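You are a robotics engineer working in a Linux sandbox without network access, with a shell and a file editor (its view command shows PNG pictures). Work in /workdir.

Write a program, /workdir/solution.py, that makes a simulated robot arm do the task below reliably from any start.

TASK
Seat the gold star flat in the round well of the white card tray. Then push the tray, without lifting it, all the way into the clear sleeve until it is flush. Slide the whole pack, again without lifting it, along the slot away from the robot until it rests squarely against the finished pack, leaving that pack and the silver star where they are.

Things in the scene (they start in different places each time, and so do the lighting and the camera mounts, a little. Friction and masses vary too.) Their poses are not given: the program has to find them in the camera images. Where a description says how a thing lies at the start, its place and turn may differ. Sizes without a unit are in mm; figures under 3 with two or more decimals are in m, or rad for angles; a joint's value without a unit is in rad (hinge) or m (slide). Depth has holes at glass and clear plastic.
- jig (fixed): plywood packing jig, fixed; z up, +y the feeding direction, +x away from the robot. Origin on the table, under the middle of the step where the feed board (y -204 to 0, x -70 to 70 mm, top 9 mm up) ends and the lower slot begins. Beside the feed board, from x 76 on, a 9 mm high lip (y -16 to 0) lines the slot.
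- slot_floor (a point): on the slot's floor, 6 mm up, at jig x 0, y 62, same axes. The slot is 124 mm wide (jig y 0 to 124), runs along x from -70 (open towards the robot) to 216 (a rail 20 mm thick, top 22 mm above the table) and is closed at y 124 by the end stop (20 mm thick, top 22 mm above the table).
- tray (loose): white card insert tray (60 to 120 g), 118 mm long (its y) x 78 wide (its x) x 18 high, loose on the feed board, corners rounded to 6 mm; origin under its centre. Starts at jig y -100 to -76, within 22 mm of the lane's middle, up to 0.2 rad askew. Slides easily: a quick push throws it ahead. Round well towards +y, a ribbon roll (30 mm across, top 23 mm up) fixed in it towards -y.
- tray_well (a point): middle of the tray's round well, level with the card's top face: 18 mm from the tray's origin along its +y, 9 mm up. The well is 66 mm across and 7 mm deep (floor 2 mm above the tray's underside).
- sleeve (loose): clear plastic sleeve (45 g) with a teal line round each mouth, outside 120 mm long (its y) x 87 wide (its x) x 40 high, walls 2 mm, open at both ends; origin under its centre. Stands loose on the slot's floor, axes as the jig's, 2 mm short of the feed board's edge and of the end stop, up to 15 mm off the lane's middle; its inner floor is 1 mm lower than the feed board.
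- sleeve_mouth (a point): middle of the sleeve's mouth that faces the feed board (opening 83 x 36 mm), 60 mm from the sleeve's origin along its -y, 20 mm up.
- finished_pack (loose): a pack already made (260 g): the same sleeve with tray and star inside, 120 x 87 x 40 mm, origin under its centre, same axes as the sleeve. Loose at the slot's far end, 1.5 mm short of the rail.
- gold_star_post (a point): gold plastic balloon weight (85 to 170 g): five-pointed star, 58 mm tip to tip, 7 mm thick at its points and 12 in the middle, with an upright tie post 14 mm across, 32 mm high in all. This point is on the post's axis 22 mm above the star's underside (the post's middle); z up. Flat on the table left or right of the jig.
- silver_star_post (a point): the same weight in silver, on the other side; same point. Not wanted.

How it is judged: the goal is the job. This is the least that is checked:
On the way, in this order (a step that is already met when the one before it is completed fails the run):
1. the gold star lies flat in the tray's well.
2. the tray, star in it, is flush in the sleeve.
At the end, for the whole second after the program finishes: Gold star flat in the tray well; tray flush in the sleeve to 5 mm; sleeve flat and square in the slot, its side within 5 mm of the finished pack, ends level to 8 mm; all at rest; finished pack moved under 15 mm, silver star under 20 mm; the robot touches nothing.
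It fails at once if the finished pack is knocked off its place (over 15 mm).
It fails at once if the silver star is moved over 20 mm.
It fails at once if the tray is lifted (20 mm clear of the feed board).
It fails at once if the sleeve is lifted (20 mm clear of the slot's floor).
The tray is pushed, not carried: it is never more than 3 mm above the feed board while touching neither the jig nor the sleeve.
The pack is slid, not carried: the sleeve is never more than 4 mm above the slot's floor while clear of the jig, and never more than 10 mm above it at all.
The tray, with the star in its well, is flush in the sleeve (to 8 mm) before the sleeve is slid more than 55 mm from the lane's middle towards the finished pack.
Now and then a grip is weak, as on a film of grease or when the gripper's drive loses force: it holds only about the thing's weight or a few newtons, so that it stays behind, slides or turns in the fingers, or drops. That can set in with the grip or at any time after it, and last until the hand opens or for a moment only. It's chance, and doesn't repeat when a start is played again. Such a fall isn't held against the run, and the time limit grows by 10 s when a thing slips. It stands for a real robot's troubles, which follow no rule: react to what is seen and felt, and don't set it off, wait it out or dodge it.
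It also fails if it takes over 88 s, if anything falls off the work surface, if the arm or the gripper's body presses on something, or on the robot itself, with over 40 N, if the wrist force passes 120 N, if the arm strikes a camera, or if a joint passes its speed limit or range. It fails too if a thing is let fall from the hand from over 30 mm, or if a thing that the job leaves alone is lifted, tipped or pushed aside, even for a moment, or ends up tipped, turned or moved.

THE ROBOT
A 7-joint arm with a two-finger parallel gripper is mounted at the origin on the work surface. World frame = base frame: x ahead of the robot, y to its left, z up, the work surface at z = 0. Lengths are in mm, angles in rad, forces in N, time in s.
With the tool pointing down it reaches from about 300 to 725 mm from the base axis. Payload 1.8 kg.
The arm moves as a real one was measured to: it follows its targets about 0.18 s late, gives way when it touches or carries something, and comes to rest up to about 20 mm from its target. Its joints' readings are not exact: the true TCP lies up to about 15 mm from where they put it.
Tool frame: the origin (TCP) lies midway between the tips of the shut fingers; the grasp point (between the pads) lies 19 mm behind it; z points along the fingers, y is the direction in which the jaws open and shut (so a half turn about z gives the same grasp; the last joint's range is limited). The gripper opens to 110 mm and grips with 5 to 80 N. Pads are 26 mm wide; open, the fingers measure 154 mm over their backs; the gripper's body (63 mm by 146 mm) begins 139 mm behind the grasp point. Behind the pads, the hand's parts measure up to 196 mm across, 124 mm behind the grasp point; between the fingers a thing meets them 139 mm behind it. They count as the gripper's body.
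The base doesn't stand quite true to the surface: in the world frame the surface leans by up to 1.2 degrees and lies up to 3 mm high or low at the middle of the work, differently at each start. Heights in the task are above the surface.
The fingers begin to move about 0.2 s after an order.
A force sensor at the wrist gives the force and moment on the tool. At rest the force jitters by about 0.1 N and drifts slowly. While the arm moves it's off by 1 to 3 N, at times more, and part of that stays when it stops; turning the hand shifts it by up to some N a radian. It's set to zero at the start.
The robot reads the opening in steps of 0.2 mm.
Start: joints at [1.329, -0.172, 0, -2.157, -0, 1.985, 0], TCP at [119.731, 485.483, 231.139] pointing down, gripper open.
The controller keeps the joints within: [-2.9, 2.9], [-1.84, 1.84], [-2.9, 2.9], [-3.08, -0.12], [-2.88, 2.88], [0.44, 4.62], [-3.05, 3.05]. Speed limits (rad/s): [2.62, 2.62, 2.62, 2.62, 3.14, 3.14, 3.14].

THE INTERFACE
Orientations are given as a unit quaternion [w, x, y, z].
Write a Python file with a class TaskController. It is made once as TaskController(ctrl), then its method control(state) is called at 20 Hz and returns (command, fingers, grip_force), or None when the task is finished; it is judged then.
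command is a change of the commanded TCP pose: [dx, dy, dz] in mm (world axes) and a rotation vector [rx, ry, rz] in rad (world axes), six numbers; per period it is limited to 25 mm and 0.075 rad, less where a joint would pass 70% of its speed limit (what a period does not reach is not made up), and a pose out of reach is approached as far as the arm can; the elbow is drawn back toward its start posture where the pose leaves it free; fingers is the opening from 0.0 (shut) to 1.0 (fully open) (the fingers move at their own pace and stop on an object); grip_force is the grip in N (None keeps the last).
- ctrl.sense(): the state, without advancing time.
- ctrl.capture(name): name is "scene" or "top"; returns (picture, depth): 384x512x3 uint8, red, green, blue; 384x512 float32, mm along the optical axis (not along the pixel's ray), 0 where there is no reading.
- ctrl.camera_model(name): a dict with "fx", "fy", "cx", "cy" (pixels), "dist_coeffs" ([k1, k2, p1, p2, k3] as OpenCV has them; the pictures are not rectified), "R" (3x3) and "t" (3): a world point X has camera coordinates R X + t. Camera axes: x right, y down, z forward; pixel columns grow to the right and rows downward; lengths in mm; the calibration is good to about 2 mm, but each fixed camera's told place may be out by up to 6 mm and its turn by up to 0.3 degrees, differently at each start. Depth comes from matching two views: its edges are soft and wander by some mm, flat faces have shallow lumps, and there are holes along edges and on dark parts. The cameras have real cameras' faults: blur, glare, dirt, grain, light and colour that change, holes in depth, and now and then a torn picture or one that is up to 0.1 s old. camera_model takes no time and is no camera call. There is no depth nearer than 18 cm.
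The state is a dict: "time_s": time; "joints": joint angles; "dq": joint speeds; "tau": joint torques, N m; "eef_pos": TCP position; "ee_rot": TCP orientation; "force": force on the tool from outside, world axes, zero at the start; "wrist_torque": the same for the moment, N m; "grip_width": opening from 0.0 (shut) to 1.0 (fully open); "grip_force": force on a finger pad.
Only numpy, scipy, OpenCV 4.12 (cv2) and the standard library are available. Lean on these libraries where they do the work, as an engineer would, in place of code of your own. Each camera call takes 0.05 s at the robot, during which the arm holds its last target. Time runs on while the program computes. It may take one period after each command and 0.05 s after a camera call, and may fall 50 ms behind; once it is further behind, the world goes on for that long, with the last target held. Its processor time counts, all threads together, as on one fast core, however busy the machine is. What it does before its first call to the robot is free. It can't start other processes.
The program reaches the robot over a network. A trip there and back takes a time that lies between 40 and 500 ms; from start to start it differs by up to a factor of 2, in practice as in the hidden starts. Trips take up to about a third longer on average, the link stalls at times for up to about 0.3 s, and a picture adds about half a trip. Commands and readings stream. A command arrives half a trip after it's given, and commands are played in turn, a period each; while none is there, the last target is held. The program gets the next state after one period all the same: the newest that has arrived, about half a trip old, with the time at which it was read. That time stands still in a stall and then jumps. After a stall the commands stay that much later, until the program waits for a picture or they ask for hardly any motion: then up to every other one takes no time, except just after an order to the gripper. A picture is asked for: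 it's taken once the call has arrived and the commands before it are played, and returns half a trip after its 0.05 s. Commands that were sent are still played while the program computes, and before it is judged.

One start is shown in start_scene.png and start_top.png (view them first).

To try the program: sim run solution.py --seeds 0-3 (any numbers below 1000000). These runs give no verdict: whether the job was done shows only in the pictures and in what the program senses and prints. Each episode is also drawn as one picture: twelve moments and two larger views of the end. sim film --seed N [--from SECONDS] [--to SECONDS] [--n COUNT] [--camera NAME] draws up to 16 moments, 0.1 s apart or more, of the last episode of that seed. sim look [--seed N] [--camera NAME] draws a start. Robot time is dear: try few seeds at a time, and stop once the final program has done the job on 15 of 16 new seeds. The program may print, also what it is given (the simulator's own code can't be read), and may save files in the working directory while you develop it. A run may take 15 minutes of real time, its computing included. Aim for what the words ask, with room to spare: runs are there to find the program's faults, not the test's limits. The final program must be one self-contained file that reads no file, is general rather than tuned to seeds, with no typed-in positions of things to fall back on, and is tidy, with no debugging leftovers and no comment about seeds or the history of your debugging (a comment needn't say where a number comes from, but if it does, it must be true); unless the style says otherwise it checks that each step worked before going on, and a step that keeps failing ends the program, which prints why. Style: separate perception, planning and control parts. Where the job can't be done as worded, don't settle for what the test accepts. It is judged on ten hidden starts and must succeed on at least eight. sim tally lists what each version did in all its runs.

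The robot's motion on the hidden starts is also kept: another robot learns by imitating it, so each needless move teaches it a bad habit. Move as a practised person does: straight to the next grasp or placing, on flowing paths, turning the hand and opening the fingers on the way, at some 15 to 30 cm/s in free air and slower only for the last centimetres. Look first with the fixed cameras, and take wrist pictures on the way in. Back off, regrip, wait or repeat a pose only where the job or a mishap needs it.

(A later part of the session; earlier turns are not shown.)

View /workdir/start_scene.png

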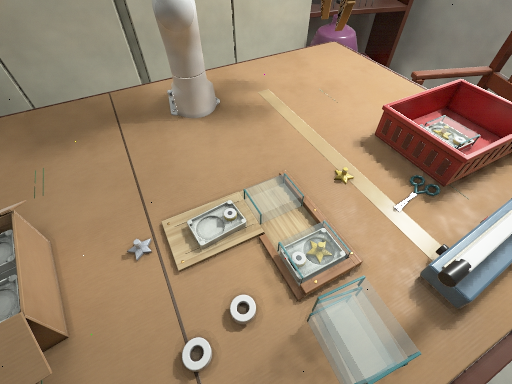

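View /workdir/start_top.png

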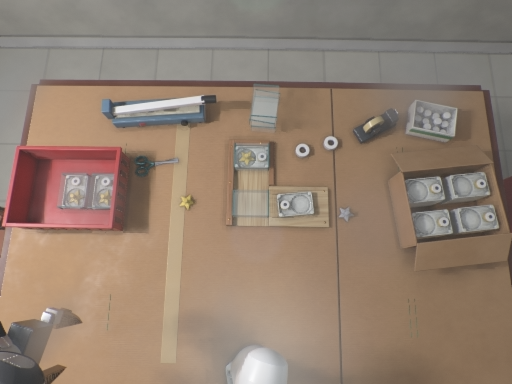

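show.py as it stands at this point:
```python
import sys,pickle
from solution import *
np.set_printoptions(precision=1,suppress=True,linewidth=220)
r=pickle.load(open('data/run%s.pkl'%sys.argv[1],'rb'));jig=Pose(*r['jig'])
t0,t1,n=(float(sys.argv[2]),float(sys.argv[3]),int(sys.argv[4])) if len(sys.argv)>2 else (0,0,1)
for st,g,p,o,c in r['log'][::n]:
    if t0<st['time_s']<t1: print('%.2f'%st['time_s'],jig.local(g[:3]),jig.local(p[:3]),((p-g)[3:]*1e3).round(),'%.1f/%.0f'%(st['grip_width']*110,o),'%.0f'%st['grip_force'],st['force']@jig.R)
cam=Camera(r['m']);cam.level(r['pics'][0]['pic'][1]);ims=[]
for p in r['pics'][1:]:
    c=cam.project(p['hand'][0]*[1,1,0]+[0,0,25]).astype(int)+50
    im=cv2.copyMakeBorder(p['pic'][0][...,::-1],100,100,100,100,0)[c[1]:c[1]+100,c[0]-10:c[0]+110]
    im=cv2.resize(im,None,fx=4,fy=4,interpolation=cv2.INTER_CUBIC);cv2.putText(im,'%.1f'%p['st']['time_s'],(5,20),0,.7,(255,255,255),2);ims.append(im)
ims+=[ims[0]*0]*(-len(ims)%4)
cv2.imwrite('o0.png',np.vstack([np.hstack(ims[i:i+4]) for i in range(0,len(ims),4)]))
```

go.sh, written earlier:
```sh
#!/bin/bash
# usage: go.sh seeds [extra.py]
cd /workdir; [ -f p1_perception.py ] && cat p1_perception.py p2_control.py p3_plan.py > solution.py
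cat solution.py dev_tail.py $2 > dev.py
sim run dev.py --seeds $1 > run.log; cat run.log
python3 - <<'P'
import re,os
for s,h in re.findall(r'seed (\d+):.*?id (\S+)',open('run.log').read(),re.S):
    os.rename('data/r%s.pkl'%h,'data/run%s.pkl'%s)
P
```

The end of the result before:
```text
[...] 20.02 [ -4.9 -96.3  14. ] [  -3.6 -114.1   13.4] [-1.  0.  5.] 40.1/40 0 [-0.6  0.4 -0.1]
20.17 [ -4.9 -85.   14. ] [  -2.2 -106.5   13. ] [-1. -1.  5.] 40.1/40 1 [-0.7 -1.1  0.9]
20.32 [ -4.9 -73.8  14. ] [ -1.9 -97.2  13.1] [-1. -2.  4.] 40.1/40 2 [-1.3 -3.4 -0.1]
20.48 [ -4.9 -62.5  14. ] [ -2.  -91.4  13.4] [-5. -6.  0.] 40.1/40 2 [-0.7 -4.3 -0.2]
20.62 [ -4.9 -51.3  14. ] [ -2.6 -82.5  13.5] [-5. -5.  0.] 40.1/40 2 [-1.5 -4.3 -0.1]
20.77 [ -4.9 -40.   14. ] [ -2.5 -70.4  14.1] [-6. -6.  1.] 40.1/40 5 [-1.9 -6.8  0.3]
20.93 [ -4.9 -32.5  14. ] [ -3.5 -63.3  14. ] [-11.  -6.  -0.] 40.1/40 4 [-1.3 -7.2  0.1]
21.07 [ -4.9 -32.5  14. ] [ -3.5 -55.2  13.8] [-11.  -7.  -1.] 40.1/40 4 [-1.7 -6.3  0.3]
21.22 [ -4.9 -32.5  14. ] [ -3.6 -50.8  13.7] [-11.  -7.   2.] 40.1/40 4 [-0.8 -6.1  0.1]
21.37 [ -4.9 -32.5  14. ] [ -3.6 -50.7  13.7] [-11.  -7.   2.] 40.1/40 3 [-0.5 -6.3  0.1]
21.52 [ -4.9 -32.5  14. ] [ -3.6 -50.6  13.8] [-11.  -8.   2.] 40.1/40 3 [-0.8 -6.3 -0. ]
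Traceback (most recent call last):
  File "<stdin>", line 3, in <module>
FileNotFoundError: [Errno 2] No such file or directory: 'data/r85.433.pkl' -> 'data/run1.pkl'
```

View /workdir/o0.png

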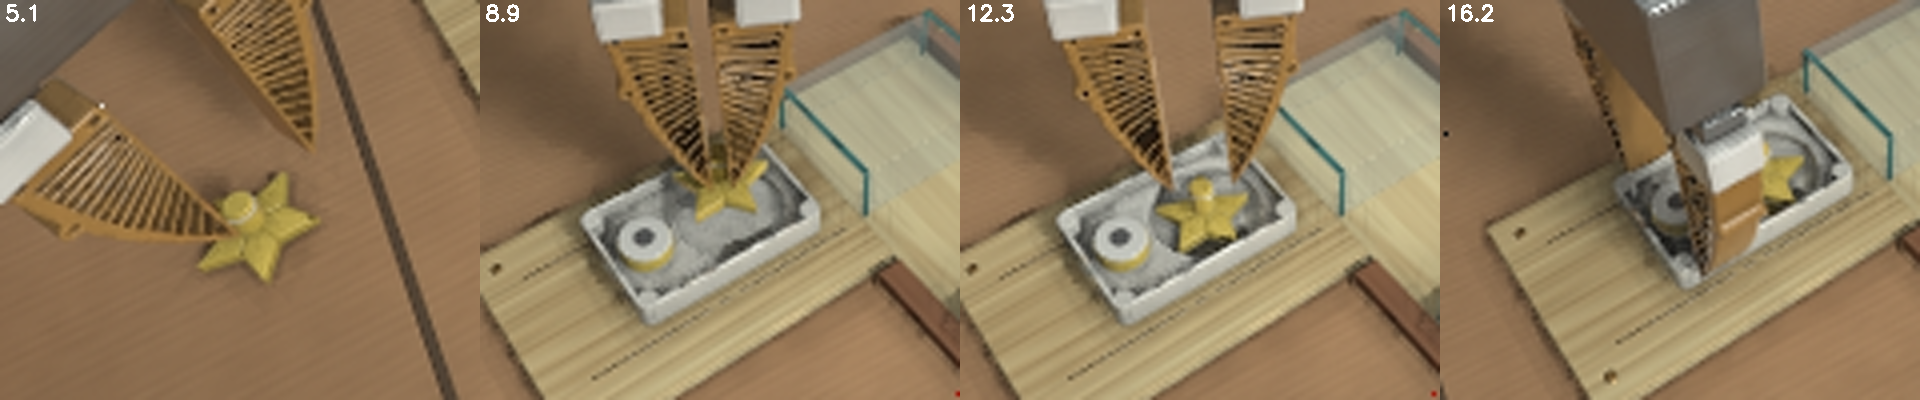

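```bash
cd /workdir; sed -i 's/\.\*?id (\\S+)/.*? id (\\S+)/' go.sh; mv data/r-2710_-3012.pkl data/run1.pkl; python3 show.py 1 8 40 3
```

View /workdir/o0.png

View /workdir/pics/film_52_1.png

```text
8.04 [ -6.8 -63.1  52.7] [ -2.5 -80.9  58.5] [-6.  2. 29.] 10.2/0 30 [-1.4  2.3 -1.9]
8.20 [ -6.8 -63.   52. ] [ -5.3 -65.4  52.8] [-4.  4. -0.] 10.2/0 30 [-0.3  2.3 -2.3]
8.35 [ -6.8 -63.   52. ] [ -7.4 -64.7  50.4] [-3.  6. -1.] 10.2/0 30 [-0.8  0.  -1.6]
8.50 [ -6.8 -63.   52. ] [ -7.4 -64.7  50.3] [-3.  5. -0.] 10.2/0 30 [-0.3  0.2 -1.3]
8.64 [ -6.8 -63.   52. ] [ -7.2 -64.5  50.2] [-3.  4. -0.] 10.2/0 30 [-0.7  0.2 -1.3]
8.80 [ -6.8 -63.   52. ] [ -6.8 -64.2  50.3] [-3.  4.  0.] 10.2/0 30 [-0.7  0.2 -1.5]
9.12 [ -8.8 -63.5  51.3] [ -8.9 -64.1  51.3] [-2.  2.  1.] 10.2/0 30 [-0.6  0.1 -1.3]
9.27 [ -7.5 -64.1  47.3] [ -8.9 -64.   51.4] [-1.  3.  1.] 10.2/0 30 [-0.3  0.3 -1.3]
9.42 [ -6.  -64.8  42.5] [ -8.6 -64.1  50.8] [0. 3. 1.] 10.2/0 30 [-0.7  0.4 -1.3]
9.57 [ -5.4 -65.1  40.6] [ -7.2 -64.5  48.1] [ 0. -0.  0.] 10.2/0 30 [-0.4  0.4 -1. ]
9.72 [ -5.4 -65.1  40.6] [ -7.  -64.6  44.3] [0. 1. 0.] 10.2/0 30 [-0.3  0.1 -1.5]
9.87 [ -5.4 -65.1  40.6] [ -7.7 -64.3  42.6] [1. 3. 1.] 10.2/0 30 [-0.5  0.1 -1.5]
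10.03 [ -5.4 -65.1  40.6] [ -7.8 -64.1  42.3] [1. 4. 1.] 10.2/0 30 [-0.7  0.2 -1.5]
10.17 [ -5.4 -65.1  39.8] [ -7.6 -64.2  42.4] [1. 3. 1.] 10.2/0 30 [-0.7  0.3 -1.1]
10.32 [ -5.4 -65.1  35.3] [ -7.3 -64.3  42.3] [1. 2. 1.] 10.2/0 30 [-0.4  0.  -1.2]
10.47 [ -5.4 -65.1  30.1] [ -6.4 -64.6  40.4] [1. 0. 2.] 10.2/0 30 [-0.3  0.1 -1.1]
10.62 [ -5.4 -65.1  25.1] [ -4.7 -65.3  35.6] [-0. -3.  1.] 10.2/0 30 [ 0.1 -0.1 -1.9]
10.78 [ -5.4 -65.1  23.6] [ -4.  -65.7  30.2] [-1. -4.  1.] 10.2/0 30 [-0.8  0.6 -1.5]
10.93 [ -5.4 -65.1  23.6] [ -4.3 -65.5  26.1] [-1. -3.  1.] 10.2/32 30 [-2.7  0.8  4.5]
11.07 [ -5.4 -65.1  23.6] [ -4.3 -65.5  26.1] [-1. -3.  2.] 10.2/32 30 [-2.2  0.8  2.4]
11.22 [ -5.4 -65.1  23.6] [ -4.3 -65.5  26.1] [-0. -3.  2.] 10.7/32 14 [-2.1  0.9  2.5]
11.37 [ -5.4 -65.1  23.8] [ -3.8 -65.4  26.2] [-0. -5.  2.] 30.6/32 0 [-0.3  0.3  0.1]
11.52 [ -5.4 -65.1  31.4] [ -3.6 -65.3  26.3] [ 0. -5.  2.] 31.9/32 0 [-0.4  0.1  0.2]
11.67 [ -5.4 -65.1  48.4] [ -3.4 -65.2  26.9] [ 0. -6.  2.] 32.1/32 0 [-0.5 -0.2 -0.8]
11.82 [ -5.4 -65.1  56.6] [ -5.5 -64.   36.1] [ 3. -0.  2.] 32.1/32 0 [-0.3  0.5 -0.5]
11.97 [ -5.4 -65.1  57. ] [ -5.6 -63.6  51. ] [3. 0. 3.] 32.1/32 0 [-0.4 -0.8  1.3]
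12.12 [ -5.4 -65.1  57. ] [ -4.5 -64.2  56.6] [ 2. -4.  2.] 32.1/32 0 [-0.2  0.2  0.1]
12.46 [ -5.5 -65.1  57.2] [ -4.8 -63.7  57. ] [ 2. -4. 20.] 32.1/98 0 [-0.7  0.2  0.1]
12.60 [ -5.7 -70.2  57.2] [ -4.9 -63.8  57. ] [  2.  -4. 119.] 32.1/98 0 [-0.5  0.5  0.3]
12.75 [ -6.1 -78.4  57.2] [ -5.5 -65.4  57.1] [  2.  -2. 221.] 64.2/98 0 [-1.1 -0.1  0.6]
12.90 [ -6.4 -87.   57.2] [ -6.3 -71.2  58.2] [  2.  -2. 237.] 96.3/98 0 [1.  0.7 0.3]
13.05 [ -6.8 -95.5  57.2] [ -7.1 -79.8  59.1] [  0.  -2. 234.] 97.8/98 0 [-1.   0.9  0.6]
13.21 [  -7.2 -104.1   57.2] [ -7.9 -89.6  59.3] [ -2.  -1. 227.] 98.1/98 0 [0.1 0.7 1.1]
13.36 [  -7.6 -112.4   56.6] [ -8.5 -98.7  58.9] [ -5.  -0. 229.] 98.1/98 0 [-0.2  0.7  0.1]
13.50 [  -7.8 -117.9   49.6] [  -9.1 -107.    58.6] [ -7.   1. 182.] 98.1/98 0 [-1.1  0.8  0.1]
13.65 [  -7.9 -119.1   34.5] [  -9.9 -115.1   57. ] [-9.  3. 63.] 98.1/98 0 [0.2 0.3 0.3]
13.80 [  -7.9 -119.1   21.6] [  -9.  -119.3   48.5] [-10.   2.  10.] 98.1/98 0 [-0.3 -0.3  0.5]
13.96 [  -7.9 -119.1   15.2] [  -7.3 -121.2   33. ] [-12.  -0.   6.] 98.1/98 0 [-0.6  1.2  0.1]
14.10 [  -7.9 -119.1   14. ] [  -7.8 -121.1   21.5] [-12.   3.   7.] 98.1/98 0 [-0.5  0.9 -0.3]
14.26 [  -7.9 -119.1   14. ] [  -8.6 -120.7   16.1] [-12.   6.   7.] 98.1/0 0 [-0.6  0.4  0. ]
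14.40 [  -7.9 -119.1   14. ] [  -8.8 -121.    15.8] [-11.   6.   6.] 98.1/0 0 [-0.6  0.7  0.1]
14.55 [  -7.9 -119.1   14. ] [  -8.8 -121.1   15.8] [-10.   5.   5.] 86.4/0 0 [-0.6  0.7  0. ]
14.70 [  -7.9 -119.    14. ] [  -8.7 -121.    15.7] [-7.  5.  2.] 75.9/0 12 [-0.6  0.5  1.4]
14.85 [  -7.4 -116.6   13.4] [  -8.7 -121.    15.6] [-5.  4. -5.] 75.9/0 12 [-1.4  0.4  2.8]
15.01 [  -6.3 -110.6   12.6] [  -8.7 -120.8   15.6] [ -5.   4. -17.] 75.9/0 12 [-1.9 -0.9  3.1]
15.16 [  -5.7 -108.    12.5] [  -8.  -119.7   15.6] [ -5.   3. -18.] 75.9/0 12 [-2.  -2.3  2.9]
15.31 [  -5.7 -107.9   12.5] [  -5.7 -115.1   15.6] [-4.  1. -8.] 75.9/0 12 [-1.3 -1.2  1.9]
15.46 [  -5.7 -107.9   12.5] [  -5.  -113.1   15.6] [-4.  0. -5.] 75.9/0 12 [-1.1 -1.8  2.5]
15.60 [  -5.7 -107.9   12.5] [  -5.  -113.1   15.6] [-4. -0. -5.] 75.9/0 12 [-1.1 -2.1  2.4]
15.75 [  -5.7 -107.9   12.5] [  -5.  -113.    15.6] [-4. -1. -5.] 75.9/0 12 [-1.2 -2.1  2.3]
16.07 [  -5.  -108.1   12.8] [  -3.8 -111.1   16. ] [-2. -3. -2.] 75.9/0 12 [-1.  -2.   2.1]
16.23 [  -5.1 -105.8   12.7] [  -3.7 -110.3   16. ] [-2. -3. -1.] 75.9/0 12 [-0.8 -1.9  2.4]
16.38 [  -5.3 -101.7   12.5] [  -3.5 -109.3   16. ] [-1. -4.  1.] 75.9/0 12 [-0.4 -2.2  2.4]
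16.52 [ -5.3 -95.3  12.5] [  -3.3 -106.3   16.1] [-2. -5.  8.] 75.9/0 12 [-0.6 -2.   1.8]
16.68 [ -5.3 -87.9  12.5] [  -3.2 -101.    16.1] [-2. -7. 13.] 75.9/0 12 [-0.2 -2.1  2.5]
16.82 [ -5.3 -81.1  12.5] [ -3.6 -95.   16.1] [-1. -7. 12.] 75.9/0 12 [-0.3 -1.7  1.7]
16.98 [ -5.3 -78.5  12.5] [ -4.  -88.   16.1] [-1. -7. 10.] 75.9/0 12 [-0.5 -2.   2.4]
17.13 [ -5.3 -78.4  12.5] [ -4.4 -81.5  16.1] [-0. -6.  9.] 75.9/94 12 [-0.4 -1.1  2.1]
17.27 [ -5.3 -79.7  12.5] [ -4.6 -79.9  16.1] [-1. -7.  8.] 75.9/94 12 [-0.2 -1.4  2.2]
17.43 [ -5.2 -91.6  12.9] [ -5.  -79.5  15.8] [-14.  -8.   9.] 87.4/94 0 [-0.6  0.4  0. ]
17.57 [  -5.  -110.7   13.5] [ -6.7 -78.9  14.1] [-30.  -5.   6.] 93.6/94 0 [-0.5  2.  -0.1]
17.73 [  -4.9 -123.3   13.9] [ -9.6 -89.1  12.3] [-25.   3.   3.] 94.1/94 0 [ 0.1  2.7 -0.2]
17.88 [  -4.9 -125.    14. ] [ -10.  -108.9   12.3] [-7.  6. -3.] 94.1/94 0 [ 0.5 -0.1  0.7]
18.03 [  -4.9 -125.    14. ] [  -9.8 -120.1   12.4] [-3.  4. -8.] 94.1/40 0 [-0.4 -0.3  0.1]
18.18 [  -4.9 -123.6   14. ] [  -9.7 -120.5   12.5] [-3.  3. -8.] 94.1/40 0 [-0.3  0.6  0.1]
18.32 [  -4.9 -117.5   14. ] [  -9.2 -120.4   12.8] [-3.  2. -8.] 65.0/40 0 [-0.4  0.6  0.2]
18.48 [  -4.9 -109.5   14. ] [  -8.3 -118.2   12.9] [-2.  2. -3.] 41.1/40 0 [-0.9  0.2  0.3]
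18.62 [ -4.9 -99.2  14. ] [  -6.  -111.7   12.9] [-2.  3.  3.] 40.1/40 0 [-0.7  0.1 -0.1]
18.77 [ -4.9 -88.   14. ] [  -3.9 -104.7   12.9] [-1.  2.  5.] 40.1/40 1 [-1.1 -0.7  0.4]
18.93 [ -4.9 -76.8  14. ] [ -2.9 -97.1  12.9] [-3.  0.  3.] 40.1/40 3 [-1.2 -5.1  0.1]
19.08 [ -4.9 -65.5  14. ] [ -3.1 -90.2  13. ] [-5. -2.  1.] 40.1/40 2 [-0.9 -4.3 -0.1]
19.23 [ -4.9 -54.2  14. ] [ -3.5 -79.2  13.2] [-4. -0.  1.] 40.1/40 2 [-0.9 -4.4  0.5]
19.38 [ -4.9 -43.   14. ] [ -3.7 -66.8  13.8] [-4.  1.  2.] 40.1/40 3 [-1.5 -6.3 -0.4]
19.53 [ -4.9 -31.7  14. ] [ -4.  -56.5  13.4] [-4. -0. -0.] 40.1/40 4 [-1.3 -7.4  0.5]
19.68 [ -4.9 -20.6  14. ] [ -4.2 -47.   13.2] [-3.  0. -1.] 40.1/40 4 [-2.  -7.   0.2]
19.82 [ -4.9 -11.9  14. ] [ -4.1 -34.3  13. ] [-2.  1. -1.] 40.1/40 3 [-0.2 -6.8 -0.1]
19.98 [-4.9 -7.  14. ] [ -4.1 -20.7  12.9] [-1.  3.  0.] 40.1/40 3 [-1.7 -5.6 -0.3]
20.12 [-4.9 -2.5 14. ] [ -4.  -12.8  12.8] [-1.  3.  2.] 40.1/40 3 [-1.  -5.3 -0.3]
20.27 [-4.9  2.  14. ] [-4.  -8.7 12.7] [-1.  2.  1.] 40.1/40 3 [-0.6 -5.5 -0.7]
20.43 [-4.9  6.5 14. ] [-4.  -6.3 12.8] [-2.  1. -1.] 40.1/40 4 [-1.  -8.4 -0.8]
20.57 [-4.9 -6.9 14.2] [-4.1 -6.1 13.4] [-2. -1. -2.] 40.1/50 5 [ -1.1 -10.3  -0.5]
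20.73 [ -4.9 -14.1  16.7] [-4.1 -6.2 13.9] [-2. -2. -4.] 40.1/50 5 [-0.8 -8.4 -0. ]
20.88 [ -4.9 -24.9  27.8] [-4.1 -7.2 14.1] [-4. -2. -2.] 46.5/50 1 [-0.7 -1.3 -1. ]
21.02 [ -5.2 -27.7  48.7] [ -5.8 -11.7  16.9] [-1.  5. -7.] 49.8/50 0 [-0.3  1.2 -0.9]
21.18 [ -8.4 -23.5  63.4] [ -6.8 -19.3  32. ] [  2.  12. -79.] 50.0/50 0 [-1.   0.3 -1.9]
21.32 [-15.1 -14.4  66. ] [ -6.6 -20.3  52.6] [   7.   14. -203.] 50.0/50 0 [-0.9  0.4  0.1]
21.48 [-22.6  -4.3  66. ] [ -8.  -16.3  66.3] [  11.    4. -241.] 50.0/50 0 [ 0.  0. -0.]
21.62 [-30.2   5.8  66. ] [-14.4  -6.9  68.3] [  15.    3. -248.] 50.0/50 0 [-0.8 -0.4 -0.4]
21.77 [-37.7  15.9  66. ] [-22.    4.5  67.8] [  18.    4. -249.] 50.0/50 0 [-0.1  0.2  0.2]
21.93 [-45.2  26.1  66. ] [-29.7  15.2  67.3] [  19.    4. -249.] 50.0/50 0 [-0.7 -0.1 -0.5]
22.07 [-52.7  36.2  66. ] [-37.5  25.4  67.2] [  19.    4. -250.] 50.0/50 0 [0.2 0.2 0.3]
22.23 [-60.3  46.3  66. ] [-45.7  35.9  67.4] [  19.    4. -242.] 50.0/50 0 [0.3 0.3 0.1]
22.38 [-67.6  56.2  65.4] [-53.1  45.5  67.5] [  19.    5. -247.] 50.0/50 0 [-0.7 -0.6  0.1]
22.52 [-72.3  62.6  58.3] [-60.9  55.7  67.5] [  18.    4. -186.] 50.0/50 0 [-0.5 -0.4  0.4]
22.68 [-73.4  64.   41.5] [-67.9  65.   65.8] [ 14.  -1. -65.] 50.0/50 0 [-0.1 -0.1  1.2]
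22.82 [-73.4  64.   23.8] [-71.   69.1  56.4] [ 11.  -6. -12.] 50.0/50 0 [-0.3  0.5  1.1]
22.98 [-73.4  64.   15. ] [-71.4  69.2  38.4] [11. -9. -9.] 50.0/50 0 [ 0.2 -0.1  0.9]
23.12 [-73.4  64.   14. ] [-72.8  69.2  23.1] [10. -6. -8.] 50.0/50 0 [-0.8  0.1 -1.7]
23.27 [-73.4  64.   14. ] [-74.8  69.3  16.4] [10. -0. -8.] 50.0/50 0 [-0.6  0.1 -0.4]
23.62 [-72.4  64.   13.8] [-75.5  68.3  15.9] [ 8.  0. -6.] 50.0/50 0 [-0.4  0.   0.3]
23.77 [-66.4  64.   13.9] [-75.5  68.1  15.9] [ 8.  1. -7.] 50.0/50 0 [-0.2  0.1  0.2]
23.91 [-58.5  64.   14. ] [-73.7  68.1  15.6] [ 9.  0. -5.] 50.0/50 0 [-1.1  0.2  0.1]
24.07 [-48.5  64.   14. ] [-66.7  67.4  15.4] [ 8. -0. -4.] 50.0/50 0 [-0.6  0.4 -0.2]
24.21 [-37.3  64.   14. ] [-58.5  66.4  15.2] [ 8. -1. -3.] 50.0/50 2 [-2.5 -0.1  1.9]
24.36 [-26.  64.  14.] [-50.5  65.8  14.5] [ 7.  5. -3.] 50.0/50 1 [-1.7 -0.4  0.4]
24.52 [-14.8  64.   14. ] [-38.8  65.2  14.4] [ 7.  4. -3.] 50.0/50 0 [-0.7  0.2 -0.4]
24.67 [-3.5 64.  14. ] [-26.6  64.7  14.3] [ 8.  2. -2.] 50.0/50 1 [-1.6  0.5  0.4]
24.82 [ 7.7 64.  14. ] [-15.   64.5  14.3] [ 8.  2. -2.] 50.0/50 1 [-1.4  0.3  0.3]
24.96 [17.6 64.  14. ] [-4.3 64.4 14.3] [ 8.  2. -1.] 50.0/50 1 [-1.2 -0.1  0. ]
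25.11 [22.4 64.  14. ] [ 6.5 64.4 14.2] [ 8.  3. -0.] 50.0/50 1 [-1.  -0.1  1.2]
25.26 [25.4 64.  14. ] [15.3 64.3 14.1] [8. 2. 0.] 50.0/50 1 [-0.9 -0.1  0.8]
25.41 [28.4 64.  14. ] [19.1 64.3 13.9] [8. 1. 0.] 50.0/50 1 [-1.5 -0.1  0.7]
25.56 [31.4 64.  14. ] [21.5 64.3 13.9] [8. 2. 0.] 50.0/50 1 [-1.5 -0.1  0.4]
25.72 [34.4 64.  14. ] [24.9 64.4 13.9] [9. 2. 0.] 50.0/50 1 [-1.5 -0.2  0.2]
25.86 [37.4 64.  14. ] [28.4 64.4 13.8] [9. 1. 0.] 50.0/50 1 [-1.4  0.2  0.6]
26.01 [28.8 64.  14. ] [28.9 64.4 13.7] [8. 7. 0.] 50.0/50 1 [-3.3 -0.2  1.6]
26.17 [23.2 64.  15.7] [30.3 64.4 13.7] [ 8.  9. -0.] 50.0/50 3 [-4.3  0.3  2.3]
26.31 [11.2 64.  24.6] [30.1 64.4 13.4] [ 8. 10.  0.] 50.0/50 1 [-2.9  0.3  1.4]
26.46 [ 7.  64.  45.4] [24.7 63.9 15.4] [7. 5. 0.] 50.0/50 0 [-0.   0.6 -1.2]
26.61 [ 6.9 64.  65.2] [14.9 63.7 27.8] [5. 4. 1.] 50.0/50 0 [-1.1  0.4 -1.7]
26.77 [ 6.9 64.  70.9] [10.7 63.5 51.3] [3. 9. 1.] 50.0/50 0 [-0.6 -0.3  1.7]
26.92 [ 6.9 64.  71. ] [10.4 63.5 66.6] [3. 4. 2.] 50.0/50 0 [-0.8  0.3  1.7]
```

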